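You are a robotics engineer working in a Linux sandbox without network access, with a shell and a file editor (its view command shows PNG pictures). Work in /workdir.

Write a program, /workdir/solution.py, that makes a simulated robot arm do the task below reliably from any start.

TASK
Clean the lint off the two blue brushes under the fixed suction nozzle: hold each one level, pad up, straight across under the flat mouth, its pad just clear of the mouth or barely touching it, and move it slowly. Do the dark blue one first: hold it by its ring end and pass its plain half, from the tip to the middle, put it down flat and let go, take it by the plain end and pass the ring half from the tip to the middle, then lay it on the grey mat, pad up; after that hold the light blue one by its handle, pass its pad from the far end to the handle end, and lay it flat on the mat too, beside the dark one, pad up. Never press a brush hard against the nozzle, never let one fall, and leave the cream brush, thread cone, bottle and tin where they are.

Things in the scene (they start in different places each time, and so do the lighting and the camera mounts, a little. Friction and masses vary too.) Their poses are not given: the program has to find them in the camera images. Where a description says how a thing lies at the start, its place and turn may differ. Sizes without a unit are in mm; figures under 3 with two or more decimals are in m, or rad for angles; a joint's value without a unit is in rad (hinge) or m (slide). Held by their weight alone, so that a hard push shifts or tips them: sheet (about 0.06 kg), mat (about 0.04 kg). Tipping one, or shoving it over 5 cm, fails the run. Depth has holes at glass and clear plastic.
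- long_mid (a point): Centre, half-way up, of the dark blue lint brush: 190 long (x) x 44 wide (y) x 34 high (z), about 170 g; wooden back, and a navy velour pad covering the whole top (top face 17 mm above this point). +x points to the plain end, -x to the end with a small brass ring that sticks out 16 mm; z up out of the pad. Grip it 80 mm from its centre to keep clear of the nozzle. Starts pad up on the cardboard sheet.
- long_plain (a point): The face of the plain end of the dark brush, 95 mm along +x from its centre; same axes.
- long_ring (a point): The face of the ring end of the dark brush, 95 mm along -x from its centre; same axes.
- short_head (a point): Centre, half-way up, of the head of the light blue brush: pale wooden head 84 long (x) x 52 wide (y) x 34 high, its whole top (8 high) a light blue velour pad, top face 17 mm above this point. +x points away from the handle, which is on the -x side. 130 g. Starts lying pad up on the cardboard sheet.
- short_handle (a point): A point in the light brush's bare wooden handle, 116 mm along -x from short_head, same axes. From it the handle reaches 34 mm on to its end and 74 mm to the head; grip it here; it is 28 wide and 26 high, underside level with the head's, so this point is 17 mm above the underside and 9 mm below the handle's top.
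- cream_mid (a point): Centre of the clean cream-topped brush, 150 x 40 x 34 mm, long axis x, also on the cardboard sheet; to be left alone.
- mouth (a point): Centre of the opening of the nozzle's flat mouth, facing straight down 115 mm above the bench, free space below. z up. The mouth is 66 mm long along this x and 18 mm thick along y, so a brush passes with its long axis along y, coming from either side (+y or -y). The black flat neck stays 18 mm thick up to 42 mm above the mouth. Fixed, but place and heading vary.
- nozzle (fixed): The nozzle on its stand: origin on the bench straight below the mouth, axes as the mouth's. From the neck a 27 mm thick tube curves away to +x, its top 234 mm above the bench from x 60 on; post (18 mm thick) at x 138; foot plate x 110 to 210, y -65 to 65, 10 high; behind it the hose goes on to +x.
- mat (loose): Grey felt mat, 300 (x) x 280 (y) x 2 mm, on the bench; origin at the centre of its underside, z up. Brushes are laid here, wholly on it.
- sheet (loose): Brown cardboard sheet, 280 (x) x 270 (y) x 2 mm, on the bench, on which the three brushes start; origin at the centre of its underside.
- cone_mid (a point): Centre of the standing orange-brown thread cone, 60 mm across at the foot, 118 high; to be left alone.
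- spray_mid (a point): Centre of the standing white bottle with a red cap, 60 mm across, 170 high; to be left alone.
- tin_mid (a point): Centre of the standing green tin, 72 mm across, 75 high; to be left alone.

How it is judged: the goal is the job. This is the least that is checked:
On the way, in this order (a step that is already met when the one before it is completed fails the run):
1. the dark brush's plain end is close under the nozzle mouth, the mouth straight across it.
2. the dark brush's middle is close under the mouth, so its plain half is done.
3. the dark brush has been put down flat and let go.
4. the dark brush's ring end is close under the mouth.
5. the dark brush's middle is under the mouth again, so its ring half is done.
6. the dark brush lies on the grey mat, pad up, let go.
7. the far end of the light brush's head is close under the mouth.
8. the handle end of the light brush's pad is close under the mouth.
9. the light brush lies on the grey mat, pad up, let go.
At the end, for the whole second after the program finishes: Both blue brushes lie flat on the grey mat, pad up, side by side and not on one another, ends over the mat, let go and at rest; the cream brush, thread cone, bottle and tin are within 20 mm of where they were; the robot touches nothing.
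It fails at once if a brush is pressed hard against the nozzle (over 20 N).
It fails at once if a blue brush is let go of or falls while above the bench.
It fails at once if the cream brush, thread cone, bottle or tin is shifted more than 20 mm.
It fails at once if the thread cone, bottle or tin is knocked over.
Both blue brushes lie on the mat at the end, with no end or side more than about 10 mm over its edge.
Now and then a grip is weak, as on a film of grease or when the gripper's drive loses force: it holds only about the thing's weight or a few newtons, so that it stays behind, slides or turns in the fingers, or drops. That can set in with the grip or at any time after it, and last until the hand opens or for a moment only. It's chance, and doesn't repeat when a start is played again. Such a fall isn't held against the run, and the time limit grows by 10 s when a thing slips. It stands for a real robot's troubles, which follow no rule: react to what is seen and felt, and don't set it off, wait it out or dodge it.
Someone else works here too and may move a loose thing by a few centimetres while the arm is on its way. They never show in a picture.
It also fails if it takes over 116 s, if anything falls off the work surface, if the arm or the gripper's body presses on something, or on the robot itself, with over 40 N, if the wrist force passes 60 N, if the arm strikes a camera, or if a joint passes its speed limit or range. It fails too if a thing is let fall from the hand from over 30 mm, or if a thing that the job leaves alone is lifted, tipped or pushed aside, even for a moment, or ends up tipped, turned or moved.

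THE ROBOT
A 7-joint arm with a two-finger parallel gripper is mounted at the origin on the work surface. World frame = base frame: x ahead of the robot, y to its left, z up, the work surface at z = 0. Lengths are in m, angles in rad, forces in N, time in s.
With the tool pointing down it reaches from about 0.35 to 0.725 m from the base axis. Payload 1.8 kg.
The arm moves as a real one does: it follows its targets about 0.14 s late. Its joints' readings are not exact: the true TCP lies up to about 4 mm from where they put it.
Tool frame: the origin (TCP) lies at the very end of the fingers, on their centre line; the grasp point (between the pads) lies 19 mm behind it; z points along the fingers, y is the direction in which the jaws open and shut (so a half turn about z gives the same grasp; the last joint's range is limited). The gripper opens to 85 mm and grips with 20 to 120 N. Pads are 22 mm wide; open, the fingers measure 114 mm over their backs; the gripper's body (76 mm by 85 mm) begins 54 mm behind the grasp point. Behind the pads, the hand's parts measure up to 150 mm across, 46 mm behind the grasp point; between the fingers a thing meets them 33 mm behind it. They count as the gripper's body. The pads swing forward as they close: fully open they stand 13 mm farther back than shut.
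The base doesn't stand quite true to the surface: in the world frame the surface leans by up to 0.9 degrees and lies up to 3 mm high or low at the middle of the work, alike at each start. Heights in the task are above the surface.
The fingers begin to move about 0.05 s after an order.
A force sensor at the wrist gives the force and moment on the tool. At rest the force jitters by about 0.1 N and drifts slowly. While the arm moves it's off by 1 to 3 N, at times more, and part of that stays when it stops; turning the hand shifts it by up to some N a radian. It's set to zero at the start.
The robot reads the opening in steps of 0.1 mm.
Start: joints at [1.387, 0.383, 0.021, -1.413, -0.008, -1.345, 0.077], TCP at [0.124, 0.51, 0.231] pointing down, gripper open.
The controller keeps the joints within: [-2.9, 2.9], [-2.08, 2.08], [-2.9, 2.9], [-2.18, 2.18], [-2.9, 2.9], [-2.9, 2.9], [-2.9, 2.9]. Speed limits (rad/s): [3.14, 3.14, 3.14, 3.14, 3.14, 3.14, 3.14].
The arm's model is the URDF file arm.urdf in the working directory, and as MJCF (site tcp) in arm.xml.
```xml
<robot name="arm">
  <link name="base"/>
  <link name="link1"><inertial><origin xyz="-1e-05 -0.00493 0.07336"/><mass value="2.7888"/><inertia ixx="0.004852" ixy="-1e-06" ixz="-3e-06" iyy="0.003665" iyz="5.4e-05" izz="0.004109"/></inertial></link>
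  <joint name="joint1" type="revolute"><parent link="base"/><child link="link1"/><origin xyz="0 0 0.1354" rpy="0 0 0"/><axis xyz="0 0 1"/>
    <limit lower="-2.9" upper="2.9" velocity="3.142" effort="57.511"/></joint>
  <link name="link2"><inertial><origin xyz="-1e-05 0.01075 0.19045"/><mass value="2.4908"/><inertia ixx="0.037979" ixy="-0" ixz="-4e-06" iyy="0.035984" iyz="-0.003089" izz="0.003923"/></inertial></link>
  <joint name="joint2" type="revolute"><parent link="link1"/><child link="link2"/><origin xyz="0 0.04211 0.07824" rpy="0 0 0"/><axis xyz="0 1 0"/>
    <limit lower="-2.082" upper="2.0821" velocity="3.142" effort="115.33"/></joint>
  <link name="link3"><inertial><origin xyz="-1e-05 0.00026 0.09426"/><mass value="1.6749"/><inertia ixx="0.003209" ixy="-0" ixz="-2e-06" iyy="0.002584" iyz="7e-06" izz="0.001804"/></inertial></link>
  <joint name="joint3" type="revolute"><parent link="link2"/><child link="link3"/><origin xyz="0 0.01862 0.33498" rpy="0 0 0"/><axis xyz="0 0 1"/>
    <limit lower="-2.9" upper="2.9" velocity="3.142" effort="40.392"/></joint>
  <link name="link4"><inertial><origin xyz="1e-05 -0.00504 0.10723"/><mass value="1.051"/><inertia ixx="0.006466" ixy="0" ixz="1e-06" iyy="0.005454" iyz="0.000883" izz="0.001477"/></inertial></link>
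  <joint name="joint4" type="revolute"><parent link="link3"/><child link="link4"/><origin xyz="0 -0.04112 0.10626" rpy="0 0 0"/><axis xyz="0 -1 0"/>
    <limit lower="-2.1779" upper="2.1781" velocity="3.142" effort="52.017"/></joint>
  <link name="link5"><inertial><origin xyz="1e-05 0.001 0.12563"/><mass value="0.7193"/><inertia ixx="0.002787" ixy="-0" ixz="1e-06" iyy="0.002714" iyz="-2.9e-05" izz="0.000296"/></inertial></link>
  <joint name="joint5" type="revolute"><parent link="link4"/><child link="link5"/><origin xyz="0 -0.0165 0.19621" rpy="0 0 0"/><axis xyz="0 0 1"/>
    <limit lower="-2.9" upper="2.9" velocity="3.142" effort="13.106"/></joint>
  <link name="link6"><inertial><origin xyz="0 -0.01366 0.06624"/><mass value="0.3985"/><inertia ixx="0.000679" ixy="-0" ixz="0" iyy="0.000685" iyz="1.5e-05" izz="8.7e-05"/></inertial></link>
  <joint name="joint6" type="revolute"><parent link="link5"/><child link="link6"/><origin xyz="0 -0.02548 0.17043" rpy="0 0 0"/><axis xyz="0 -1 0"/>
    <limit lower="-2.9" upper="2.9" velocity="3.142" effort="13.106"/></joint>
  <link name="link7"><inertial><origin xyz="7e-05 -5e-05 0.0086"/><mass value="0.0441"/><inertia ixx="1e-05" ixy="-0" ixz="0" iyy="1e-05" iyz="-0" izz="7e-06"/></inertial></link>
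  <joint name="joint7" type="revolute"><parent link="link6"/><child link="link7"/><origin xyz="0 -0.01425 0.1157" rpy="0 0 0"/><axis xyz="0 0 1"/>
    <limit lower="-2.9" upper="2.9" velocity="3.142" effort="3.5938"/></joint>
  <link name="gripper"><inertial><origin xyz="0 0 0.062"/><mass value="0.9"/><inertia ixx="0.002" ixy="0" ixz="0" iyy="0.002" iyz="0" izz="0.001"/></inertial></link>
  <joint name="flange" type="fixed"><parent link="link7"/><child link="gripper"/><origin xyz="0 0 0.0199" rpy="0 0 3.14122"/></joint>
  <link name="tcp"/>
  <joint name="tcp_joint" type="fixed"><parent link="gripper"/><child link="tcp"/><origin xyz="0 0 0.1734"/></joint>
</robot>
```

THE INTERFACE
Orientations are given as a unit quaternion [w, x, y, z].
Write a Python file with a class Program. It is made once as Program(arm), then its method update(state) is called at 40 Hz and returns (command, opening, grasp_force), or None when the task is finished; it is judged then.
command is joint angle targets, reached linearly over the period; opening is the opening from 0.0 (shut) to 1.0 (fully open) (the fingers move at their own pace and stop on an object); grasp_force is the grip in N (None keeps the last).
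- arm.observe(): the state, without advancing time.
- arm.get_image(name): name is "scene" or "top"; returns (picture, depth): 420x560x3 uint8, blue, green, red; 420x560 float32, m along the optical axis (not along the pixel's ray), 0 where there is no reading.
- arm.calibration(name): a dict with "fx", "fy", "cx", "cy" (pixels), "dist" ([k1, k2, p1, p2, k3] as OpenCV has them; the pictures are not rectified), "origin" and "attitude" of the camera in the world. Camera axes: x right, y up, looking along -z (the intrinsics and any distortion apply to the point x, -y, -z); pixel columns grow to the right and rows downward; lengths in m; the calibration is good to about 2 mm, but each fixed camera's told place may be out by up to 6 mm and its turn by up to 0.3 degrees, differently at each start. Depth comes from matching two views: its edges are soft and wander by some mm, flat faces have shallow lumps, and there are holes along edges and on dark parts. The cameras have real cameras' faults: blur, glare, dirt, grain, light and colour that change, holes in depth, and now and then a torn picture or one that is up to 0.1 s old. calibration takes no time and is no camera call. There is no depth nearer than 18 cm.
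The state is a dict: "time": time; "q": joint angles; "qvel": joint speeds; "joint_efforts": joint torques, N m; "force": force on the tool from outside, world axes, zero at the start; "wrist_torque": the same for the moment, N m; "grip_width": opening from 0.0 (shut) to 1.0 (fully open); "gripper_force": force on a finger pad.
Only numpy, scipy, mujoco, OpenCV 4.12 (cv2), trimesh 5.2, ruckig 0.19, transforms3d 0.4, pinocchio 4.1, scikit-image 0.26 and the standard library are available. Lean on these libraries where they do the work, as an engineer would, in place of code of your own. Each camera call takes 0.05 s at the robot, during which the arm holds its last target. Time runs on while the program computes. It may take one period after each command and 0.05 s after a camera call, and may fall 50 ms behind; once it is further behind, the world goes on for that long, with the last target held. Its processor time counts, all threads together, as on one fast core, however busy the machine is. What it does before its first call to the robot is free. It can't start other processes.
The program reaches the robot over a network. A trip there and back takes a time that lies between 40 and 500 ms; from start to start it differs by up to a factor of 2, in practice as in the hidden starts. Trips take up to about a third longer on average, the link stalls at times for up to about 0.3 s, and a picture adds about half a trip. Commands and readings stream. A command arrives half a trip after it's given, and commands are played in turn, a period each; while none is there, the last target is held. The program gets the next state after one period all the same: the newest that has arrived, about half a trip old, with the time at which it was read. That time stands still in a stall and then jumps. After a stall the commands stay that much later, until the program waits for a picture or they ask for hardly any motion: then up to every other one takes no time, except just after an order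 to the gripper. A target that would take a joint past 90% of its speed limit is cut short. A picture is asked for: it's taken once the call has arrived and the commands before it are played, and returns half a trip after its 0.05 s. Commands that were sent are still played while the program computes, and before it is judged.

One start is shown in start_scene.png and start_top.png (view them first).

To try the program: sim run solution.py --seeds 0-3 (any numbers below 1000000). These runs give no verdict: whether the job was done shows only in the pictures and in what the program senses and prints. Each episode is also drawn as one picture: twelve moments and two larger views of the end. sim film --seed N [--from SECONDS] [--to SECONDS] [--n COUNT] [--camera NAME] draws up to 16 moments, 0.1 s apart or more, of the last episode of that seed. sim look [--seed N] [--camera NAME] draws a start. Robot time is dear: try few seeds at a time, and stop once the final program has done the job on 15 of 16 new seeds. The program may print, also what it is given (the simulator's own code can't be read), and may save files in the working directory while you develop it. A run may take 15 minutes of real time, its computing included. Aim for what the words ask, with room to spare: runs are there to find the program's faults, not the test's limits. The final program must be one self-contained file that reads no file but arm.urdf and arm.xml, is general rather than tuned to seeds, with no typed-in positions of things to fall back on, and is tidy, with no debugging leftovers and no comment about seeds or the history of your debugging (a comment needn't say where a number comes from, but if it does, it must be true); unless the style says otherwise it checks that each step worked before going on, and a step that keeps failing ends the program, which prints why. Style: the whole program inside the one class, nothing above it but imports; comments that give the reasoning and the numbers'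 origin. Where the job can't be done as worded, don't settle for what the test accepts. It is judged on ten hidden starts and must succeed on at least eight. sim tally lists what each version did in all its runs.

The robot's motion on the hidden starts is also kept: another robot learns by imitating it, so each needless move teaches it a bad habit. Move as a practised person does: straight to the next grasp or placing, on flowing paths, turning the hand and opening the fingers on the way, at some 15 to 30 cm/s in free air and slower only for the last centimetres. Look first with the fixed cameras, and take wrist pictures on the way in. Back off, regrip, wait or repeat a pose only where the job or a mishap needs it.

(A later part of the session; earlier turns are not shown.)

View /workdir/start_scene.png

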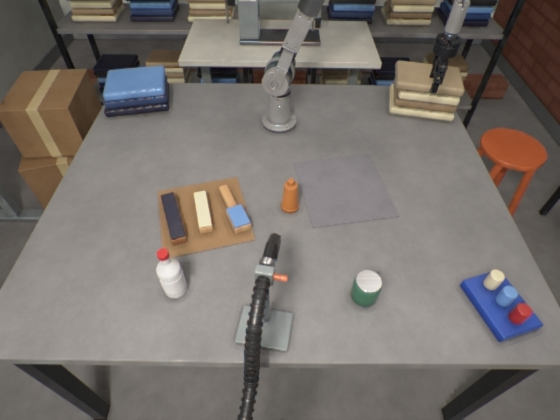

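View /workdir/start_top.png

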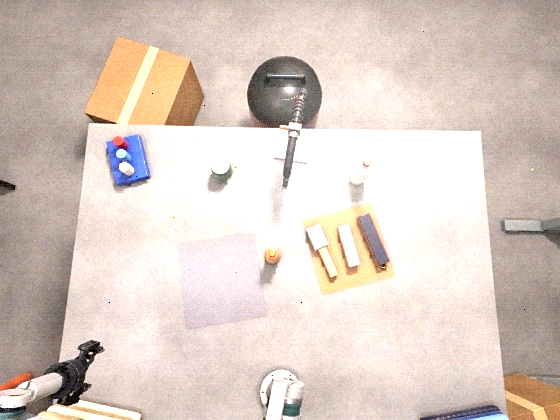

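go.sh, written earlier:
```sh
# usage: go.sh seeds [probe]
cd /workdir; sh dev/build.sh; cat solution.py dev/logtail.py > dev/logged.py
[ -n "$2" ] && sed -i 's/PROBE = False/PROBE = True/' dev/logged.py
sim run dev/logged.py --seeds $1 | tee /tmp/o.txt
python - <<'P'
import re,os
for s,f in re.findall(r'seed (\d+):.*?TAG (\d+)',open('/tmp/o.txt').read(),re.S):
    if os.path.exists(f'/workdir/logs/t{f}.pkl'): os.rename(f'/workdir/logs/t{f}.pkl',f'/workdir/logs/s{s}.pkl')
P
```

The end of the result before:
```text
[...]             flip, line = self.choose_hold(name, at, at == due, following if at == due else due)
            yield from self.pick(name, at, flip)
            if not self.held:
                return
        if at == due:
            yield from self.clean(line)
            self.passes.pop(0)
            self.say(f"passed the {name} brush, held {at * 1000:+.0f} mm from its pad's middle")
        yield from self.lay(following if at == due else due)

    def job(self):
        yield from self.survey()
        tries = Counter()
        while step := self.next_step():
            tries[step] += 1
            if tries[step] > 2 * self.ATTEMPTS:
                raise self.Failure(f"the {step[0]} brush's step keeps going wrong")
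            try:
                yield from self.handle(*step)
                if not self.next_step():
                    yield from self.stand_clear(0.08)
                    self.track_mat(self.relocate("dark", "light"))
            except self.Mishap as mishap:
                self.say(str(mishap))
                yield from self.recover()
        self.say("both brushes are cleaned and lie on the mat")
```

```bash
cd /workdir; cat dev/head.py dev/init.py dev/job.py; echo $SLIP
```

```bash
cd /workdir; cat dev/vision.py
```

```bash
cd /workdir; cat dev/motion.py; cat dev/go.sh dev/logtail.py; sim tally
```

```text
import itertools
from collections import Counter, deque
from types import SimpleNamespace

import cv2
import mujoco
import numpy as np
from scipy import ndimage, optimize
from scipy.interpolate import BSpline
from scipy.spatial import KDTree
from scipy.spatial.transform import Rotation


class Program:
    """Passes the two blue brushes under the suction nozzle and lays them on the mat.

    Everything is worked out in the bench frame (z = 0 on the bench), in m, rad, N and s.
    A hand pose is [x, y, z, yaw, pitch] of the TCP, the pitch being about the jaws' axis;
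    poses of things are 4x4 matrices. The job is one generator that yields a command per tick.
    """

    class Failure(Exception):
        """The job cannot go on; the text says why."""

    class Mishap(Exception):
        """A step went wrong in a way that starting it again may cure."""

    TICK = 0.025

    # The base's lean is part of the installation and the same at every start. These are the
    # mean of the bench planes that the two cameras measure: slopes along x and y, and the
    # height under the base. One start's own planes scatter by 4 mm, too much to grasp by.
    BENCH_SLOPE = (0.0158, -0.0015)
    BENCH_HEIGHT = -0.0075

    # Sizes from the task. A brush is a list of boxes (x from, x to, width, height), pad first,
    # in a frame at the middle of the pad's underside.
    SHAPES = {
        "dark": [(-0.095, 0.095, 0.044, 0.034)],
        "light": [(-0.042, 0.042, 0.052, 0.034), (-0.150, -0.042, 0.028, 0.026)],
        "cream": [(-0.075, 0.075, 0.040, 0.034)],
    }
    BRUSH_HEIGHT = 0.034
    MOUTH_HEIGHT = 0.115
    MAT_SIZE = (0.300, 0.280)
    LAYER = 0.002  # thickness of both the mat and the sheet

    # Where the dark brush is held by its ring end and by its plain end, and the light one.
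    # The light one's handle is taken 4 mm beyond the point named, for room at the nozzle.
    RING_GRIP, PLAIN_GRIP, HANDLE_GRIP = -0.080, 0.080, -0.120
    GRIP_DEPTH = 0.006  # TCP above the brush's underside: more than the arm's 4 mm of error
    GRIP_FORCE = 100.0  # held at one end, a brush twists the pads with up to 0.14 N m
    JAW_SPAN = 0.085
    HOVER = 0.045  # lift that takes the fingertips well over a lying brush

    PAD_GAP = 0.003  # pad to mouth in a pass: just clear, given about 1 mm of error
    PASS_SPEED = 0.03
    RUN_UPS = (0.028, 0.004)  # tip to the mouth's centre before a pass; the long one shows the tip
    RUN_UP_DROP = 0.005  # and this much lower, until the pad's height has been measured
    OVERRUN = 0.004  # a pass goes this far beyond its mark, to cover errors along the brush

    SPEED, ACCELERATION = 0.26, 0.7
    TURN_LEVER = 0.17  # a turn counts as the way made by a held brush's tip
    MARGIN = 0.028  # room sought around obstacles; the lagging arm cuts corners by some mm
    SPACING = 0.085  # between the brushes' axes on the mat: leaves room for an open finger
    BUMP, NOZZLE_BUMP = 28.0, 9.0  # wrist forces that stop a move; gripping alone gives 14 N
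    ATTEMPTS = 4

    def __init__(self, arm):
        self.arm = arm
        self.model = mujoco.MjModel.from_xml_path("arm.xml")
        self.data = mujoco.MjData(self.model)
        self.bench = np.eye(4)
        self.bench[:3, :3] = Rotation.from_rotvec(
            [self.BENCH_SLOPE[1], -self.BENCH_SLOPE[0], 0]).as_matrix()
        self.bench[2, 3] = self.BENCH_HEIGHT
        self.cameras = {name: self.make_camera(name) for name in ("scene", "top")}
        self.lying = {}  # poses of the brushes that are not in the hand
        self.held = None
        self.lost = None  # a brush to be sought, and its last known pose
        self.gap = self.JAW_SPAN  # the opening asked for, in m
        self.passes = [("dark", self.RING_GRIP), ("dark", self.PLAIN_GRIP),
                       ("light", self.HANDLE_GRIP)]  # still to be done
        self.force_limit = self.BUMP
        self.recovering = False
        self.readings, self.read_at = deque(maxlen=10), None
        self.trail = deque(maxlen=30)  # the latest targets, to back off along
        self.q = self.pose = None
        self.steps = self.job()

    def update(self, state):
        self.state = state
        if self.q is None:
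            self.q = np.array(state["q"], float)
            self.pose = self.pose_of(self.hand_at(self.q))
        self.feel()
        try:
            next(self.steps)
        except StopIteration:
            return None
        except self.Failure as failure:
            print(f"Giving up: {failure}")
            return None
        return self.q.copy(), self.gap / self.JAW_SPAN, self.GRIP_FORCE

    def say(self, text):
        print(f"{self.state['time']:6.1f} s  {text}")

    # ------------------------------------------------------------------ the job

    def look(self):
        return [self.picture("scene"), self.picture("top")]

    def survey(self):
        """Finds everything before the arm sets off; a torn picture is simply taken again."""
        for _ in range(self.ATTEMPTS):
            views = self.look()
            for view in views:
                self.level_camera(view)
            self.align_cameras(*views)
            self.lying = {}
            for name in ("light", "dark", "cream"):
                pose = self.find_brush(views, name)
                if pose is not None:
                    self.lying[name] = pose
            self.nozzle, self.mat = self.find_nozzle(views), self.find_mat(views)
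            missing = [f"{name} brush" for name in self.SHAPES if name not in self.lying]
            missing += [name for name in ("nozzle", "mat") if getattr(self, name) is None]
            if not missing:
                break
            yield
        else:
            raise self.Failure("cannot find the " + " or the ".join(missing))
        self.fixed = self.nozzle_blocks() + self.find_standing(views)
        # The brushes are laid out alike, so the ring is expected at the handle's end.
        self.lying["dark"] = self.orient_dark(views[1], self.lying["dark"], self.lying["light"])

    def has_moved(self, name, pose):
        """A look past the hand is good to about 6 mm, so smaller shifts are not believed."""
        ends = [[self.SHAPES[name][-1][0], 0, 0], [self.SHAPES[name][0][1], 0, 0]]
        return np.abs(self.apply(pose, ends) - self.apply(self.lying[name], ends)).max() > 0.008

    def relocate(self, *names):
        """Looks at lying brushes again, as someone may have moved them; returns the views."""
        views = [self.picture("scene")]
        for name in names:
            before = self.lying[name]
            if before[2, 3] > 2 * self.LAYER:  # it rests on another brush; just measured
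                continue
            pose = self.find_brush(views, name, before)
            if len(views) == 1 and (pose is None or self.has_moved(name, pose)):
                views.append(self.picture("top"))
                pose = self.find_brush(views, name, before)
                self.refit(views, set(self.lying) - set(names))  # they may have moved with it
            self.say(f"relocate {name} {np.round(self.fit,2)} {len(views)} {None if pose is None else np.round((pose[:2,3]-before[:2,3])*1e3)}") #DBG
            if pose is None:
                self.lost = name, before
                raise self.Mishap(f"the {name} brush is not where it was")
            if self.has_moved(name, pose):
                self.lying[name] = pose
        return views

    def track_mat(self, views):
        """Follows the mat if someone has moved it, and with it any brush that lies there."""
        mat = self.find_mat(views, self.mat)
        if mat is not self.mat:
            self.refit(views, [name for name, pose in self.lying.items()
                               if self.mat_margin(name, pose) > -0.05])
            self.mat = mat

    def refit(self, views, names):
        """Updates those of the named brushes that can be seen."""
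        for name in names:
            pose = self.find_brush(views, name, self.lying[name])
            if pose is not None and self.has_moved(name, pose):
                self.lying[name] = pose

    def is_laid(self, name):
        """Flat and wholly on the mat; the dark one with room beside it, the light one there."""
        pose = self.lying.get(name)
        if pose is None or pose[2, 3] > 2 * self.LAYER or self.mat_margin(name, pose) < 0.005:
            return False
        places = self.beside(self.lying["dark"])
        if name == "dark":
            return max(self.mat_margin("light", place) for place in places) > 0.008
        return any(np.linalg.norm(place[:2, 3] - pose[:2, 3]) < 0.04
                   and place[:2, 0] @ pose[:2, 0] > np.cos(0.2) for place in places)

    def next_step(self):
        """The brush to handle next, and its grip point if it is due for a pass; None if done."""
        pending = dict(reversed(self.passes))
        for name in ("dark", "light"):
            if name in pending or not self.is_laid(name):
                return name, pending.get(name)
        return None

    def pick(self, name, at, flip):
        """Takes a lying brush at the point `at` along it, unless the last look changes the plan."""
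        step = self.next_step()
        width, gap = self.width_at(name, at), self.jaw_room(name, at)[1]
        up = np.array([0, 0, self.HOVER, 0, 0])
        hover = self.grasp_pose(name, at, flip) + up
        if self.way(self.pose, hover) > 0.002:
            yield from self.follow(self.route(hover, max(gap, self.gap), 0.01), gap=gap)
        self.gap = gap
        if name == "light":  # the dark one must be lying on the mat before the light one's turn
            self.track_mat(self.relocate("light", "dark"))
        else:
            self.relocate(name)
        grasp = self.grasp_pose(name, at, flip)
        if (self.next_step() != step or self.way(hover, grasp + up) > 0.02
                or self.jaw_room(name, at)[0] < 0.0):
            return
        yield from self.follow(self.through(grasp + 0.7 * up, grasp), 0.15, gentle=0.22)
        unloaded = self.felt(10)
        self.gap = 0.0
        for _ in range(50):
            yield from self.pause(self.TICK)
            if self.opening() < width + 0.003 and self.state["gripper_force"] > 0.6 * self.GRIP_FORCE:
                break
        else:
            self.gap, self.lost = gap, (name, self.lying[name])
            raise self.Mishap(f"the fingers did not get a firm hold of the {name} brush")
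        self.held = SimpleNamespace(
            name=name, at=at, width=width, grip=self.nominal_grip(at, flip), unloaded=unloaded,
            lifted_at=grasp[2] + 0.008, airborne=0, opening=None, moment=None, slack=0, slips=0)
        del self.lying[name]

    def measure_held(self, views):
        """The held brush's pose and by how much its tip is off the expected height.

        A surprise is confirmed by new pictures, since one may have been torn.
        """
        held = self.held
        expected = self.frame(*self.pose) @ held.grip
        tip = [self.SHAPES[held.name][0][int(held.at < 0)], 0, self.BRUSH_HEIGHT]
        for second in (False, True):
            seen = self.see_held(views, slipped=second)
            if seen is None:
                error = np.inf
            else:
                error = abs(self.apply(seen, tip)[2] - self.apply(expected, tip)[2])
                d = np.linalg.solve(expected, seen) #DBG
                self.say(f"held {np.round(d[:3,3]*1e3,1)} pitch {np.degrees(-d[2,0]):.2f} tip {error*1e3:.1f} {np.round(self.fit[0],2)} {np.array(self.fit[1])} {np.round(self.fit[2],2)}") #DBG
            if error < 0.005 or second:
                return seen, error
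            views = self.look()

    def accept(self, seen):
        """Takes over the brush's measured pose, if leaning the hand a little can level it."""
        if seen is None:
            return False
        held = self.held
        grip = np.linalg.solve(self.frame(*self.pose), seen)
        slid = np.linalg.inv(grip)[2, 3] - self.GRIP_DEPTH
        if grip[2, 2] < np.cos(0.22) or slid > 0.007:
            return False
        held.grip = grip
        return True

    def clean(self, line):
        """Brings the held brush to the nozzle, measures how it lies, and passes it."""
        held = self.held
        waiting, *passing = self.pass_poses(held.name, held.at, line)
        path = self.route(self.holding(waiting, held.grip), held.width)
        for _ in range(2):
            yield from self.follow(path)
            yield from self.arrive()
            seen, error = self.measure_held(self.look())
            if not self.accept(seen):
                raise self.Mishap(f"the {held.name} brush is not level in the fingers")
            if error < 0.008:
                break
            held.slips += 1
            path = self.through(self.holding(waiting, held.grip))  # a big correction is checked
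        self.force_limit = self.NOZZLE_BUMP
        yield from self.follow(self.through(*(self.holding(pose, held.grip) for pose in passing)),
                               self.PASS_SPEED)
        self.force_limit = self.BUMP
        views = [self.picture("scene")]
        if self.measure_held(views)[1] > 0.005:
            raise self.Mishap(f"the {held.name} brush sank during its pass")
        self.track_mat(views)
        self.say(f"mat {np.round(self.mat[:2,3]*1e3)}") #DBG
        yield from self.probe(None, None) #DBG

    def probe(self, poses, side): #DBG
        yield from () #DBG

    def release(self, pose):
        """Lets go of the brush, which lies at `pose`."""
        held, self.held = self.held, None
        self.lying[held.name] = pose
        self.gap = held.width + 0.02
        for _ in range(80):
            yield from self.pause(self.TICK)
            if self.opening() > held.width + 0.006:
                return
        raise self.Failure("the fingers do not open")

    def touch_down(self):
        """Sinks by small steps until the brush's weight is no longer all on the hand."""
        for _ in range(6):
            arrived = 0
            for _ in range(40):
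                above = self.hand_at(self.state["q"])[2, 3] - self.pose[2]
                load = self.felt(3)[2] - self.held.unloaded[2]  # hanging: -1.2 to -2.2 N
                if load > (-0.4 if above < 0.002 else 4.0):
                    return
                arrived += above < 0.0004
                if arrived > 3:
                    break
                yield from self.pause(self.TICK)
            self.say("lower") #DBG
            yield from self.follow(self.through(self.pose - [0, 0, 0.0015, 0, 0]))
        raise self.Mishap(f"the {self.held.name} brush does not meet the mat")

    def lay(self, regrip):
        """Lays the held brush on the mat and lets go."""
        held = self.held
        _, goal, spot = self.choose_spot(held.name, held.at, held.grip, self.pose, regrip)
        goal[2] += 0.002 if held.slips else 0  # less sure now; each mm too deep presses with 6 N
        held.lifted_at = goal[2] + 0.02
        yield from self.follow(self.route(goal, held.width, 0.04), gentle=0.22)
        yield from self.touch_down()
        self.say(f"release {self.felt(3)[2]:.1f}") #DBG
        yield from self.release(spot)

    def stand_clear(self, height):
        """Moves the empty hand to a free place nearby, at least `height` up."""
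        spheres = self.spheres(self.gap)
        goals = np.array([self.pose + [x, y, 0, 0, 0] for x in (0, -0.06, 0.06)
                          for y in (0, -0.06, 0.06)])
        goals[:, 2], goals[:, 4] = max(height, self.pose[2]), 0
        cost = self.hazard(goals, spheres, self.obstacles()) + self.way(self.pose, goals)
        if self.way(self.pose, goals[cost.argmin()]) > 0.002:
            yield from self.follow(self.route(goals[cost.argmin()], self.gap))

    # ------------------------------------------------------------------ mishaps

    def set_down(self, seen):
        """Lays down a brush that hangs askew: tip first, then arcing back and down about it.

        The hand leans along for the first half radian, as the grip may be firm again; any more
        and the brush has to turn back in the fingers.
        """
        held = self.held
        name, forward = held.name, np.copysign(1, -held.at)
        hand = self.frame(*self.pose)
        grasp_point = self.apply(hand, [0, 0, 0.019])
        at, pivot = held.at, self.GRIP_DEPTH + 0.019  # that point, in the brush
        length = abs(self.SHAPES[name][0][int(forward > 0)] - at)
        if seen is None:  # it will have swung until its tip met the bench or it hung straight
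            droop = np.arcsin(np.clip((self.pose[2] - 0.008) / length, 0, 1))
        else:
            droop = max(np.arctan2(-forward * seen[2, 0], seen[2, 2]), 0.0)
            pivot = max(pivot, self.apply(np.linalg.inv(seen), grasp_point)[2])
        yaw = self.heading(hand @ held.grip)
        facing = forward * np.sign(held.grip[0, 0])  # +1 if the tip lies along the hand's +x
        angles = np.linspace(droop, 0, 20)
        back = length * np.cos(angles) - pivot * np.sin(angles)
        pitch = (self.pose[4] - facing * np.minimum(droop - angles, 0.5)).clip(-0.5, 0.5)
        shift = facing * (back[0] - back) - 0.019 * np.sin(pitch)
        arc = np.c_[grasp_point[:2] + np.outer(shift, hand[:2, 0] / np.linalg.norm(hand[:2, 0])),
                    self.LAYER + 0.002 + length * np.sin(angles) + pivot * np.cos(angles)
                    - 0.019 * np.cos(pitch), np.full(20, self.pose[3]), pitch]

        def grip_at(i):  # the brush in the hand's frame, at one pose of the arc
            point = self.apply(self.frame(*arc[i]), [0, 0, 0.019])
            brush = self.frame(*point, yaw, forward * angles[i]) @ self.frame(-at, 0, -pivot)
            return np.linalg.solve(self.frame(*arc[i]), brush)

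        # The nearest place where it can lie free, reached without brushing anything.
        offsets = self.grid(*[np.arange(-10, 11) * 0.02] * 2, 0.0).reshape(-1, 3)
        offsets = np.c_[offsets, np.zeros((len(offsets), 2))]
        blocks = self.obstacles()
        cost = 2 * self.way(0, offsets) + np.max([self.hazard(
            arc[i] + offsets, self.spheres(held.width + 0.02, name, grip_at(i)), blocks)
            for i in (7, 14, 19)], axis=0)
        best = np.argsort(cost)[:80]
        hanging = self.spheres(held.width, name, grip_at(0))
        level = np.r_[0, 0, max(arc[0, 2] - self.pose[2], 0), 0, 0]
        cost = cost[best] + [self.hazard(self.pose + level + np.outer(np.arange(1, 9) / 8, offset),
                                         hanging, blocks).max() for offset in offsets[best]]
        offset = offsets[best[cost.argmin()]]
        self.say(f"set down droop {droop:.2f} pivot {pivot:.3f} offset {offset[:2]} cost {cost.min():.1f}") #DBG
        arc[:, 2] = np.minimum(arc[:, 2], max(self.pose[2], arc[-1, 2]))
        for _ in self.follow(self.through(self.pose + offset, *(arc + offset)), 0.12, gentle=0.8):
            yield
            if self.is_empty() or np.linalg.norm(self.felt(3)[:3]) > 16:  # turning takes 8 to 14 N
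                break
        else:
            self.lost = None
        yield from self.pause(0.2)
        pose = self.frame(*self.pose) @ grip_at(19)
        if self.is_empty():
            self.lost = name, pose
        else:
            yield from self.release(self.frame(*pose[:2, 3], self.LAYER, yaw))

    def recover(self):
        """Gets back to a known state: a brush held firmly and level, or all of them lying."""
        self.recovering, self.force_limit = True, self.BUMP
        trail = list(self.trail)
        if np.linalg.norm(self.felt(3)[:3]) > self.NOZZLE_BUMP - 1:
            yield from self.follow(self.through(*trail[::-1], trail[0] + [0, 0, 0.003 * (
                trail[0][2] < 0.05), 0, 0]), 0.1)
        held = self.held
        if held:
            self.lost = held.name, self.frame(*trail[0]) @ held.grip
            yield from self.arrive()
            if not self.is_empty():
                seen = self.see_held(self.look(), slipped=True)
                if seen is not None: #DBG
                    d = np.linalg.solve(self.frame(*self.pose) @ held.grip, seen) #DBG
                    self.say(f"seen {np.round(d[:3,3]*1e3,1)} pitch {np.degrees(-d[2,0]):.2f} z {self.pose[2]:.3f} slid {np.linalg.solve(seen, self.frame(*self.pose))[2,3]:.4f} F {self.state['gripper_force']:.0f}") #DBG
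                yield from self.pause(self.TICK)
                held.slips += 1
                # A brush that touches the bench may only be propped up by it.
                aloft = self.pose[2] > 0.055
                if (aloft and held.slips < 3 and not self.is_empty() and not self.is_weak()
                        and self.accept(seen)):
                    self.lost, held.airborne = None, 0
                    held.moment = self.felt(8)[3] * np.sign(held.grip[0, 3])
                elif not self.is_empty():
                    yield from self.set_down(seen)
            if self.held and self.is_empty():
                self.held, self.gap = None, held.width + 0.02
        if self.lost:
            yield from self.find_lost()
        self.recovering = False

    def find_lost(self):
        name, before = self.lost
        for height in (0.08, 0.16):
            yield from self.stand_clear(height)
            yield from self.pause(0.15)
            views = self.look()
            self.refit(views, set(self.lying) - {name})  # it may have knocked them
            pose = self.find_fallen(views, name)
            if pose is not None:
                break
        else:
            raise self.Failure(f"cannot find the {name} brush any more")
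        self.say(f"found {np.round(pose[:3,3]*1e3)} pitch {pose[2,0]:.2f} {np.round(self.fit,2)}") #DBG
        if not self.pad_is_up(views[0], name, pose):
            raise self.Failure(f"the {name} brush has not come to lie pad up")
        if name == "dark":
            pose = self.orient_dark(views[1], pose, before)
        self.lying[name], self.lost = pose, None

    # ------------------------------------------------------------------ the sequence

    def handle(self, name, due):
        """Takes a brush, passes it if it is `due` for a pass by that point, and lays it down."""
        following = dict(reversed(self.passes[1:])).get(name) if due else None
        if self.held:  # carrying on after a scare
            at, line = self.held.at, None
            if at == due:
                line = min((cost + self.way(self.pose, first), line) for cost, line, first, _
                           in self.pass_options(name, at, self.held.grip))[1]
        else:
            # Only to move it, any point will do; that also frees a point that is hemmed in.
            points = [due] if due else []
            points += (0.0, 0.04, -0.04, 0.08, -0.08) if name == "dark" else (-0.065, -0.12, 0.0)
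            at = next((at for at in points if self.jaw_room(name, at)[0] > 0.003), None)
            if at is None:
                raise self.Failure(f"there is no room for the fingers at the {name} brush")
            flip, line = self.choose_hold(name, at, at == due, following if at == due else due)
            self.say(f"{name} {at} flip {flip:.0f} {line} {np.round(self.jaw_room(name, at), 3)}") #DBG
            yield from self.pick(name, at, flip)
            if not self.held:
                return
        if at == due:
            yield from self.clean(line)
            self.passes.pop(0)
            self.say(f"passed the {name} brush, held {at * 1000:+.0f} mm from its pad's middle")
        yield from self.lay(following if at == due else due)

    def job(self):
        yield from self.survey()
        tries = Counter()
        while step := self.next_step():
            tries[step] += 1
            if tries[step] > 2 * self.ATTEMPTS:
                raise self.Failure(f"the {step[0]} brush's step keeps going wrong")
            try:
                yield from self.handle(*step)
                if not self.next_step():
                    yield from self.stand_clear(0.08)
                    self.track_mat(self.relocate("dark", "light"))
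            except self.Mishap as mishap:
                self.say(str(mishap))
                yield from self.recover()
        self.say("both brushes are cleaned and lie on the mat")
```

```text
    # ------------------------------------------------------------------ geometry

    @staticmethod
    def frame(x, y, z, yaw=0.0, pitch=0.0):
        c, s, cp, sp = np.cos(yaw), np.sin(yaw), np.cos(pitch), np.sin(pitch)
        return np.array([[c * cp, -s, c * sp, x], [s * cp, c, s * sp, y],
                         [-sp, 0.0, cp, z], [0.0, 0.0, 0.0, 1.0]])

    @staticmethod
    def apply(frame, points):
        return np.asarray(points) @ frame[:3, :3].T + frame[:3, 3]

    @staticmethod
    def heading(frame):
        """Yaw of a frame, read from its y axis, which stays level however it is pitched."""
        return np.arctan2(-frame[0, 1], frame[1, 1])

    @staticmethod
    def wrap(angle):
        return (angle + np.pi) % (2 * np.pi) - np.pi

    @staticmethod
    def grid(xs, ys, z):
        x, y = np.meshgrid(xs, ys, indexing="ij")
        return np.dstack([x, y, np.full_like(x, z)])

    # ------------------------------------------------------------------ cameras

    def make_camera(self, name):
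        cal = self.arm.calibration(name)
        matrix = np.array([[cal["fx"], 0, cal["cx"]], [0, cal["fy"], cal["cy"]], [0, 0, 1.0]])
        pixels = np.dstack(np.meshgrid(np.arange(560.0), np.arange(420.0)))
        rays = cv2.undistortPoints(pixels.reshape(-1, 1, 2), matrix, np.asarray(cal["dist"]))
        pose = np.eye(4)
        pose[:3, :3] = Rotation.from_quat(np.roll(cal["attitude"], -1)).as_matrix() * [1, -1, -1]
        pose[:3, 3] = cal["origin"]
        return SimpleNamespace(
            name=name, matrix=matrix, dist=np.asarray(cal["dist"]),
            rays=np.dstack([rays.reshape(420, 560, 2), np.ones((420, 560))]),
            pose=np.linalg.inv(self.bench) @ pose)

    def picture(self, name):
        """A view: the colours, and each pixel's height above the bench (NaN in holes)."""
        image, depth = self.arm.get_image(name)
        view = SimpleNamespace(camera=self.cameras[name], image=image,
                               depth=np.where(depth > 0, depth, np.nan))
        self.measure_heights(view)
        return view

    @staticmethod
    def measure_heights(view):
        pose = view.camera.pose
        view.height = (pose[2, 3] + view.camera.rays @ pose[2, :3] * view.depth).astype(np.float32)

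    def cloud(self, view, mask):
        return self.apply(view.camera.pose, view.camera.rays[mask] * view.depth[mask][:, None])

    @staticmethod
    def project(camera, points):
        """Pixels of bench-frame points (cv2.projectPoints is slow, as it adds a Jacobian)."""
        p = (points - camera.pose[:3, 3]) @ camera.pose[:3, :3]
        x, y = p[..., 0] / p[..., 2], p[..., 1] / p[..., 2]
        k1, k2, p1, p2, k3 = camera.dist
        r = x * x + y * y
        gain = 1 + r * (k1 + r * (k2 + r * k3))
        u = x * gain + 2 * p1 * x * y + p2 * (r + 2 * x * x)
        v = y * gain + 2 * p2 * x * y + p1 * (r + 2 * y * y)
        m = camera.matrix
        return np.stack([m[0, 0] * u + m[0, 2], m[1, 1] * v + m[1, 2]], -1).astype(np.float32)

    def sample(self, view, layer, points):
        """Values of an image-sized layer where a 2-D array of points appears in the view."""
        return cv2.remap(layer, self.project(view.camera, points), None, cv2.INTER_LINEAR)

    def level_camera(self, view):
        """Removes the camera's errors of tilt and height: the bench must come out at z = 0."""
        mask = np.abs(view.height) < 0.03
        mask[::2] = mask[:, ::2] = False
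        p = self.cloud(view, mask)
        p = p[(p[:, 0] > 0.0) & (np.hypot(p[:, 0], p[:, 1]) < 0.95)]
        terms = np.c_[p[:, :2], np.ones(len(p))]
        keep = np.ones(len(p), bool)
        for band in (0.012, 0.008, 0.006, 0.006):
            plane = np.linalg.lstsq(terms[keep], p[keep, 2], rcond=None)[0]
            keep = np.abs(terms @ plane - p[:, 2]) < band
        pose = view.camera.pose
        pose[:3, :3] = Rotation.from_rotvec([-plane[1], plane[0], 0]).as_matrix() @ pose[:3, :3]
        pose[2, 3] -= plane @ [pose[0, 3], pose[1, 3], 1]
        self.measure_heights(view)

    # ------------------------------------------------------------------ finding the brushes

    @staticmethod
    def evidence(view, top):
        """+1 where a pixel shows something about `top` high, -1 bench, 0 hidden or a hole.

        Depth edges are soft, so the true outline is where the height has fallen by half.
        """
        # The soft edges of higher things pass through that height too; they count as hidden.
        higher = cv2.dilate((view.height > top + 0.02).astype(np.uint8), np.ones((3, 3), np.uint8))
        seen = (higher == 0) & np.isfinite(view.height)
        value = np.clip((view.height - top / 2) / (0.35 * top), -1, 1)
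        return np.where(seen, value, 0).astype(np.float32)

    def solid_map(self, view, xs, ys, base=LAYER):
        """A plan of the evidence for things as high as a lying brush.

        A column is empty if the camera sees past its top or past its lower part; so judged,
        a thing's near face does not stretch it towards a slanting camera.
        """
        top = base + self.BRUSH_HEIGHT
        layer = self.evidence(view, top)
        return np.minimum(self.sample(view, layer, self.grid(xs, ys, top)),
                          self.sample(view, layer, self.grid(xs, ys, top / 2)))

    def align_cameras(self, scene, top):
        """Shifts both cameras half-way to where their plans of the brushes agree."""
        cell, slack = 0.002, 12
        xs, ys = np.arange(0.2, 0.8, cell), np.arange(-0.55, 0.55, cell)
        a, b = (np.maximum(self.solid_map(view, xs, ys), 0) for view in (scene, top))
        match = cv2.matchTemplate(a, b[slack:-slack, slack:-slack], cv2.TM_CCORR)
        peak = ndimage.center_of_mass(np.maximum(match - 0.96 * match.max(), 0))
        shift = (np.array(peak) - slack) * cell / 2
        scene.camera.pose[:2, 3] -= shift
        top.camera.pose[:2, 3] += shift

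    def outside(self, name, x, y):
        """How far points lie outside a brush's footprint (negative inside)."""
        return np.min([np.maximum(np.maximum(a - x, x - b), np.abs(y) - width / 2)
                       for a, b, width, _ in self.SHAPES[name]], axis=0)

    def fit_outline(self, views, name, pose):
        """Slides and turns a brush's pose until its outline agrees best with the views.

        Returns the pose, the agreement (1 is perfect) and the share of the outline seen.
        Columns are judged as in solid_map.
        """
        p = self.grid(np.arange(-0.1605, 0.11, 0.003), np.arange(-0.0375, 0.04, 0.003), 0.0)
        p = p.reshape(-1, 3)
        margin = self.outside(name, p[:, 0], p[:, 1])
        p, margin = p[np.abs(margin) < 0.007], margin[np.abs(margin) < 0.007]
        weight = -np.clip(margin / 0.003, -1, 1)
        top = pose[2, 3] + self.BRUSH_HEIGHT
        columns = np.stack([p, p])
        columns[0, :, 2] = np.where(p[:, 0] < self.SHAPES[name][0][0] - 0.007,
                                    self.SHAPES[name][-1][3], self.BRUSH_HEIGHT)
        columns[1, :, 2] = max(0.0, top / 2 - pose[2, 3])
        layers = [self.evidence(view, top) for view in views]

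        def moved(step):
            shift = self.frame(*pose[:3, 3]) @ self.frame(step[0], step[1], 0, step[2] / 0.08)
            return shift @ self.frame(*-pose[:3, 3]) @ pose

        def votes(step):
            points = self.apply(moved(step), columns)
            return np.array([weight * self.sample(view, layer, points).min(0)
                             for view, layer in zip(views, layers)])

        def misfit(step):
            # Agreement earns little, or a hidden end would be drawn out into the open.
            v = votes(step)
            return 30 * step @ step - np.mean(np.where(v < 0, 2 * v, 0.2 * v))

        step = optimize.minimize(
            misfit, np.zeros(3), method="Nelder-Mead",
            options=dict(initial_simplex=np.vstack([np.zeros(3), 0.004 * np.eye(3)]),
                         xatol=2e-4, fatol=1e-3, maxfev=90)).x
        v = votes(step)
        return moved(step), v.sum() / (np.abs(v).sum() + 1e-9), np.mean(np.abs(v).max(0) > 0.1)

    def find_brush(self, views, name, near=None, base=LAYER, least=0.7):
        """The pose of a lying brush, or None; sought everywhere, or about the pose `near`.

        The three are told apart by shape, since glare can turn even the navy pad white.
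        """
        cell, half, reach = 0.004, 41, 0.06
        if near is None:
            xs, ys = np.arange(0.05, 0.95, cell), np.arange(-0.70, 0.70, cell)
            yaws = np.arange(0, 2 * np.pi if name == "light" else np.pi, 0.12) - np.pi / 2
        else:
            span = np.arange(-reach - half * cell, reach + (half + 1) * cell, cell)
            xs, ys = near[0, 3] + span, near[1, 3] + span
            yaws = self.heading(near) + np.arange(-0.5, 0.51, 0.1)
        solid = np.clip(sum(self.solid_map(view, xs, ys, base) for view in views), -1, 1)
        for other, pose in self.lying.items():
            if other != name and near is None:
                local = self.apply(np.linalg.inv(pose), self.grid(xs, ys, 0.0))
                solid[self.outside(other, local[..., 0], local[..., 1]) < 0.003] = 0
        x, y = np.mgrid[-half:half + 1, -half:half + 1] * cell
        best = (-np.inf,)
        for yaw in yaws:
            c, s = np.cos(yaw), np.sin(yaw)
            margin = self.outside(name, c * x + s * y, c * y - s * x)
            template = (margin < 0) * 1.0 - ((margin > 0.002) & (margin < 0.014))
            score = cv2.matchTemplate(solid, template.astype(np.float32), cv2.TM_CCORR)
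            i, j = np.unravel_index(score.argmax(), score.shape)
            best = max(best, (score[i, j], xs[i + half], ys[j + half], yaw))
        pose, agreement, seen = self.fit_outline(
            views, name, self.frame(best[1], best[2], base, best[3]))
        if near is not None:  # it has moved only if the new place fits clearly better
            stayed = self.fit_outline(views, name, near)
            self.fit = stayed[1:] #DBG
            if stayed[1] > max(agreement - 0.03, least) and stayed[2] > 0.12:
                return stayed[0]
        self.fit = (agreement, seen) #DBG
        return pose if agreement > least and seen > 0.3 else None

    def find_fallen(self, views, name):
        """The pose of a brush that has fallen, perhaps onto another one, or None."""
        blocks = self.obstacles(without=name)
        for view in views:  # the known things are blanked out
            raised = (view.height > 0.012) & (view.height < 0.11)
            known = self.distance(self.cloud(view, raised), blocks).min(1) < 0.006
            view.height[tuple(np.argwhere(raised)[known].T)] = np.nan
        for base in (self.LAYER, 0.018, 0.036):
            pose = self.find_brush(views, name, base=base, least=0.55)
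            if pose is not None:
                break
        else:
            return None
        back, front, width, _ = self.SHAPES[name][0]
        p = self.apply(np.linalg.inv(pose), np.vstack(
            [self.cloud(view, (view.height > 0.022) & (view.height < 0.11)) for view in views]))
        p = p[(p[:, 0] > back + 0.01) & (p[:, 0] < front - 0.01) & (np.abs(p[:, 1]) < width / 4)]
        if len(p) < 30:
            return None
        dx, dz, x, z = cv2.fitLine(p[:, ::2].astype(np.float32), cv2.DIST_L1, 0, 1e-4, 1e-4).ravel()
        rise, pitch = z - x * dz / dx - self.BRUSH_HEIGHT, -np.arctan(dz / dx)
        if abs(pose[2, 3] + rise - self.LAYER) < 0.005:  # it lies flat
            return self.frame(*pose[:2, 3], self.LAYER, self.heading(pose))
        return pose @ self.frame(0, 0, rise, 0, pitch)

    def pad_is_up(self, scene, name, pose):
        """The pads are blue, or grey in glare; all the other faces are wood, which is reddish."""
        back, front, width, height = self.SHAPES[name][0]
        points = self.apply(pose, self.grid(np.linspace(back + 0.015, front - 0.015, 20),
                                            np.linspace(-0.008, 0.008, 5), height))
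        colour = self.sample(scene, scene.image, points).astype(float)
        return np.mean((colour[..., 2] - colour[..., 0]) / (colour.sum(2) + 30) > 0.08) < 0.7

    def pad_offsets(self, views, name, pose):
        """Per view, how far the measured surface lies above the pad of a brush at `pose`.

        Returns the x of the points probed and the offsets. They keep 10 mm inside the pad,
        where the soft edges do not reach, and clear of the fingers.
        """
        back, front, width, height = self.SHAPES[name][0]
        xs = np.arange(back + 0.011, front - 0.010, 0.003)
        xs = xs[np.abs(xs - self.held.at) > 0.03]
        points = self.apply(pose, self.grid(
            xs, np.linspace(0.011 - width / 2, width / 2 - 0.011, 7), height))
        offsets = []
        for view in views:
            ray = points - view.camera.pose[:3, 3]
            ratio = self.sample(view, view.depth, points) / (ray @ view.camera.pose[:3, 2])
            offsets.append((ratio - 1) * (ray @ pose[:3, 2]))
        return np.broadcast_to(xs[:, None], np.shape(offsets)), np.array(offsets)

    def see_held(self, views, slipped=False):
        """The pose of the brush in the hand, or None if it cannot be made out.

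        A brush that has `slipped` may have slid down the fingers as well as turned in them.
        """
        name, at = self.held.name, self.held.at
        expected = self.frame(*self.pose) @ self.held.grip
        pivot = self.frame(at, 0, 0.02)
        forward = np.copysign(1, -at)
        tip = self.SHAPES[name][0][int(forward > 0)]

        def swung(pose, rise, pitch):
            return pose @ pivot @ self.frame(0, 0, rise, 0, pitch) @ np.linalg.inv(pivot)

        self.fit = (0, 0, 0) #DBG
        # It turns about the jaws' axis, its free end sinking. At the right angle the cameras
        # see a surface just in front of its centre line, and never past that line.
        xs = np.linspace(at + 0.03 * forward, tip - 0.008 * forward, 25)
        angles = forward * np.arange(-0.1, 1.75, 0.025)
        lines = np.array([self.apply(swung(expected, 0, angle), self.grid(xs, [0.0], 0.014)[:, 0])
                          for angle in angles])
        score = -1.0 * (lines[..., 2].min(1) < 0.004)
        for view in views:
            camera = view.camera.pose
            cover = (lines - camera[:3, 3]) @ camera[:3, 2] - self.sample(view, view.depth, lines)
            raised = self.sample(view, view.height, lines) > 0.008
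            hits = ((cover > 0) & (cover < 0.045) & raised) * 1.0 - (cover < -0.008)
            score += hits.mean(1) / len(views)
        if score.max() < 0.1:
            return None
        likely = angles[score > score.max() - 0.15]
        if np.abs(likely).min() > 0.55:  # so steep that the pad is seen too obliquely to fit
            return swung(expected, 0, np.median(likely))
        # The pad itself then gives the exact angle.
        nearby = angles[(angles > likely.min() - 0.15) & (angles < likely.max() + 0.15)]
        poses = [swung(expected, rise, angle) for angle in nearby[np.abs(nearby) < 0.7]
                 for rise in (np.arange(0, -0.025, -0.004) if slipped else [0])]
        hits = [np.nansum(np.maximum(1 - (self.pad_offsets(views, name, pose)[1] / 0.005) ** 2, 0))
                for pose in poses]
        if max(hits) < 30:
            return None
        pose = poses[np.argmax(hits)]
        for refit in (True, False):
            for band in (0.008, 0.005):
                xs, offsets = self.pad_offsets(views, name, pose)
                good = np.abs(offsets) < band
                # The lumps in the depth leave the pad's mean height good to under 1 mm but its
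                # slope only to about 1 degree. The fingers' height is known better than that,
                # so it enters as one more measurement.
                hand_error = np.linalg.solve(pose, expected @ pivot)[2, 3] - pivot[2, 3]
                terms = np.c_[np.ones(good.sum()), at - xs[good]]
                trust = np.sqrt((0.01 if slipped else 0.1) * good.sum())
                rise, pitch = np.linalg.lstsq(
                    np.vstack([terms, [trust, 0]]), np.r_[offsets[good], trust * hand_error],
                    rcond=None)[0]
                pose = swung(pose, rise, pitch)
            if refit:
                # The jaws fix the heading better than the outline does; only the shift is used.
                fitted, agreement, _ = self.fit_outline(views, name, pose)
                if agreement > 0.6:
                    pose[:2, 3] = fitted[:2, 3]
        self.fit = (agreement, [np.round(1e3*np.mean(o[g]),1) if g.any() else None for o, g in zip(offsets, good)], good.mean((1, 2)))
        return pose

    # ------------------------------------------------------------------ finding the rest

    def orient_dark(self, top, pose, expected):
        """Turns the dark brush's pose end for end if need be, so that the ring is at -x.

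        The ring is a pixel thick and gets lost in glare, so the expected way round stands
        unless the view from above plainly shows otherwise. Edges and shadows run straight
        across an end; only the ring varies across it.
        """
        about = self.frame(0, 0, 0, np.pi)
        if pose[:2, 0] @ expected[:2, 0] < 0:
            pose = pose @ about
        grey = cv2.cvtColor(top.image, cv2.COLOR_BGR2GRAY).astype(np.float32)
        contrast = []
        for end in (-1, 1):
            patch = self.sample(top, grey, self.apply(pose, self.grid(
                end * np.arange(0.100, 0.111, 0.002), np.linspace(-0.018, 0.018, 19), 0.015)))
            patch = cv2.blur(patch + patch[:, ::-1], (1, 3)) / 2
            contrast.append((patch - patch.mean(1, keepdims=True)).std())
        return pose @ about if contrast[1] > max(12.0, 3 * contrast[0]) else pose

    def find_nozzle(self, views):
        """The nozzle's pose, or None. Tube and hose arch in one upright plane."""
        lines = []
        for view in views:
            p = self.cloud(view, (view.height > 0.185) & (view.height < 0.26))
            p = p[(p[:, 0] > 0.3) & (p[:, 0] < 1.0) & (np.abs(p[:, 1]) < 0.45), :2]
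            if len(p) < 100:
                return None
            p = p.astype(np.float32)
            line = cv2.fitLine(p, cv2.DIST_HUBER, 0.01, 1e-4, 1e-4).ravel()
            for _ in range(2):  # without the clamp's knob, which sticks out on one side
                close = np.abs((p - line[2:]) @ [-line[1], line[0]]) < 0.02
                line = cv2.fitLine(p[close], cv2.DIST_L2, 0, 1e-4, 1e-4).ravel()
            lines.append([*line[2:], np.arctan(line[1] / line[0])])
        x, y, yaw = np.mean(lines, axis=0)
        axis = self.frame(x, y, 0, yaw)
        # The black neck gives poor depth, so the mouth is placed along that plane by the foot
        # plate (centre at x = 160 mm) and by the orange knob over the post (x = 138 mm), which
        # the two cameras together put 216 mm high and 26 to 46 mm to the left.
        along = np.arange(-0.13, 0.13, 0.001)
        flanks = np.r_[np.linspace(-0.055, -0.02, 8), np.linspace(0.02, 0.055, 8)]
        guesses = []
        for view in views:
            plate = np.where(view.height < 0.025, np.clip(view.height / 0.005 - 1, -1, 1), 0)
            plate = self.sample(view, plate.astype(np.float32),
                                self.apply(axis, self.grid(along, flanks, 0.007))).mean(1)
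            foot = along[np.convolve(plate, np.ones(101), "same").argmax()]
            guesses.append(foot - 0.160)
            near = along[np.abs(along - (foot - 0.022)) < 0.035]
            colour = self.sample(view, view.image, self.apply(axis, self.grid(
                near, np.linspace(0.026, 0.046, 6), 0.216))).astype(float)
            orange = ((colour[..., 2] - colour[..., 0]) / (colour.sum(2) + 30)).mean(1)
            orange -= np.median(orange)
            if orange.max() > 0.08:
                weight = np.maximum(orange - orange.max() / 2, 0)
                guesses.append(weight @ near / weight.sum() - 0.138)
        mouth = np.median(guesses)
        if np.sum(np.abs(guesses - mouth) < 0.008) < 2:
            return None
        return axis @ self.frame(mouth, 0, 0)

    def nozzle_blocks(self):
        """The nozzle as blocks: sizes from the task; clamp, knob and hose as the depth shows."""
        parts = [(-0.033, 0.033, -0.009, 0.009, 0.115, 0.160),  # neck
                 (-0.016, 0.060, -0.014, 0.014, 0.157, 0.234),  # bend
                 (0.060, 0.260, -0.022, 0.022, 0.190, 0.248),  # tube and clamp
                 (0.128, 0.148, 0.0, 0.062, 0.205, 0.235),  # knob
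                 (0.129, 0.147, -0.009, 0.009, 0.0, 0.200),  # post
                 (0.110, 0.210, -0.065, 0.065, 0.0, 0.010),  # foot
                 (0.240, 0.420, -0.025, 0.025, 0.0, 0.230)]  # hose
        return [self.block(self.nozzle, *part) for part in parts]

    def block(self, frame, x0, x1, y0, y1, z0, z1, rounding=0.0):
        """An upright obstacle: a rectangle in a frame, grown by a radius, from z0 to z1."""
        x, y, _ = self.apply(frame, [(x0 + x1) / 2, (y0 + y1) / 2, 0])
        yaw = self.heading(frame)
        return [x, y, np.cos(yaw), np.sin(yaw), (x1 - x0) / 2, (y1 - y0) / 2, rounding, z0, z1]

    @staticmethod
    def distance(points, blocks):
        """Signed distance from each point to each block (the last axis)."""
        x, y, c, s, half_x, half_y, rounding, z0, z1 = np.asarray(blocks, np.float32).T
        p = points.astype(np.float32)
        dx, dy, z = p[..., 0:1] - x, p[..., 1:2] - y, p[..., 2:3]
        u, v = np.abs(c * dx + s * dy) - half_x, np.abs(c * dy - s * dx) - half_y
        side = (np.sqrt(np.maximum(u, 0) ** 2 + np.maximum(v, 0) ** 2)
                + np.minimum(np.maximum(u, v), 0) - rounding)
        up = np.maximum(z0 - z, z - z1)
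        return (np.sqrt(np.maximum(side, 0) ** 2 + np.maximum(up, 0) ** 2)
                + np.minimum(np.maximum(side, up), 0))

    def find_standing(self, views):
        """Blocks for the tin, cone and bottle, and whatever else stands within reach."""
        p = np.vstack([self.cloud(v, (v.height > 0.055) & (v.height < 0.19)) for v in views])
        p = p[(p[:, 0] > 0.24) & (np.hypot(p[:, 0], p[:, 1]) < 0.95)]
        p = p[self.distance(p, self.nozzle_blocks()).min(1) > 0.015]
        # Stray points along depth edges are sparse; real surfaces are dense.
        tree = KDTree(p)
        p = p[tree.query_ball_point(p, 0.012, return_length=True) >= 10]
        blocks = []
        while len(p):
            tree = KDTree(p[:, :2])
            count = tree.query_ball_point(p[:, :2], 0.03, return_length=True)
            if count.max() < 60:
                break
            mine = np.linalg.norm(p[:, :2] - p[count.argmax(), :2], axis=1) < 0.06
            height = np.percentile(p[mine, 2], 98)
            at = self.frame(*p[mine & (p[:, 2] > height - 0.015), :2].mean(0), 0)
            if height < 0.095:
                tiers = [(0.036, 0.075)]
            elif height < 0.14:  # the cone narrows from 60 mm to about 44 mm
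                tiers = [(0.030, 0.050), (0.024, 0.118)]
            else:
                tiers = [(0.030, 0.170)]
            # These must not even be touched, and their places are good to about 4 mm.
            blocks += [self.block(at, 0, 0, 0, 0, 0, top + 0.002, radius + 0.004)
                       for radius, top in tiers]
            p = p[~mine & (np.linalg.norm(p[:, :2] - at[:2, 3], axis=1) > 0.05)]
        return blocks

    def find_mat(self, views, near=None):
        """The mat's pose from its four edges; sought anywhere (None if unseen), or `near`.

        It is too thin for depth and can be almost the bench's grey, so faint steps of colour
        are summed along each side, leaving out what is hidden, burnt out or cardboard.
        """
        cell = 0.004
        if near is None:
            centre, half, yaws = (0.5, 0.0), 140, np.arange(-0.25, 0.25, 1 / 48) * np.pi
        else:
            centre, half = near[:2, 3], 58
            yaws = self.heading(near) + np.arange(-0.21, 0.22, 0.03)
        span = np.arange(-half, half + 1) * cell
        size = tuple(round(side / cell) for side in self.MAT_SIZE)
        sizes = [size, size[::-1]] if near is None else [size]
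        fine = np.arange(-2 * half, 2 * half + 1) * cell / 2
        plans = []
        for view in views:
            lab = cv2.cvtColor(cv2.GaussianBlur(view.image.astype(np.float32) / 255, (0, 0), 0.7),
                               cv2.COLOR_BGR2Lab)
            flat = np.abs(cv2.medianBlur(np.nan_to_num(view.height, nan=1.0), 5)) < 0.009
            tint = cv2.blur(lab[..., 1:], (3, 3))
            tint -= np.median(tint[flat][::20], axis=0)
            good = flat & (np.linalg.norm(tint, axis=2) < 14) & (lab[..., 0] < 98)
            good = cv2.erode(good.astype(np.float32), np.ones((5, 5), np.uint8))
            # Shadows are soft and hardly change the tint: the tint counts for more, and of the
            # brightness only the fine detail is kept.
            lab[..., 0] -= (cv2.GaussianBlur(lab[..., 0] * good, (0, 0), 3)
                            / (cv2.GaussianBlur(good, (0, 0), 3) + 1e-6))
            layer = np.dstack([lab * np.float32([1, 3, 3]), good])
            plans.append(cv2.pyrDown(self.sample(
                view, layer, self.grid(centre[0] + fine, centre[1] + fine, 0.001))))
        best = (-np.inf,)
        for yaw in yaws:
            turn = cv2.getRotationMatrix2D((half, half), -np.degrees(yaw), 1)
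            scores = [0.0, 0.0]
            for plan in plans:
                plan = cv2.warpAffine(plan, turn, plan.shape[:2])
                good = (plan[..., 3] > 0.95).astype(np.uint8)
                bare = cv2.blur(plan[..., 3], (65, 65)) > 0.3  # rules out the sheet's fringe
                steps = []
                for axis in (0, 1):
                    step = cv2.Sobel(plan, -1, axis, 1 - axis, ksize=1).clip(-5, 5)
                    step = cv2.copyTo(step, np.roll(good, 1, axis) & np.roll(good, -1, axis))
                    steps.append(cv2.blur(step, (1, 65) if axis else (65, 1)))
                for quarter, (a, b) in enumerate(sizes):
                    rows, columns = slice(a // 2, a // 2 - a), slice(b // 2, b // 2 - b)
                    sides = [steps[0][:-a, columns], -steps[0][a:, columns],
                             steps[1][rows, :-b], -steps[1][rows, b:]]
                    # The step into the mat is the same on all sides, so the products of
                    # different sides are summed; one strong edge alone then scores nothing.
                    pairs = (sides[0] * sides[1] + sides[2] * sides[3]
                             + (sides[0] + sides[1]) * (sides[2] + sides[3]))
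                    scores[quarter] += (cv2.transform(pairs, np.float32([[1, 1, 1, 0]]))
                                        * bare[rows, columns])
            for quarter, (a, b) in enumerate(sizes):
                if near is not None:  # it has moved only if another place fits far better
                    i, j = np.array(scores[0].shape) // 2
                    scores[0][i - 2:i + 3, j - 2:j + 3] *= 1.7
                i, j = np.unravel_index(scores[quarter].argmax(), scores[quarter].shape)
                best = max(best, (scores[quarter][i, j], span[i] + a * cell / 2,
                                  span[j] + b * cell / 2, yaw, quarter))
        score, x, y, yaw, quarter = best
        self.fit = score
        if score < 10 or (near is not None and np.hypot(x, y) < 0.012):
            return near  # a faint mat scores 25 and a clear one hundreds
        return self.frame(*centre, 0, yaw) @ self.frame(x, y, 0, quarter * np.pi / 2)
```

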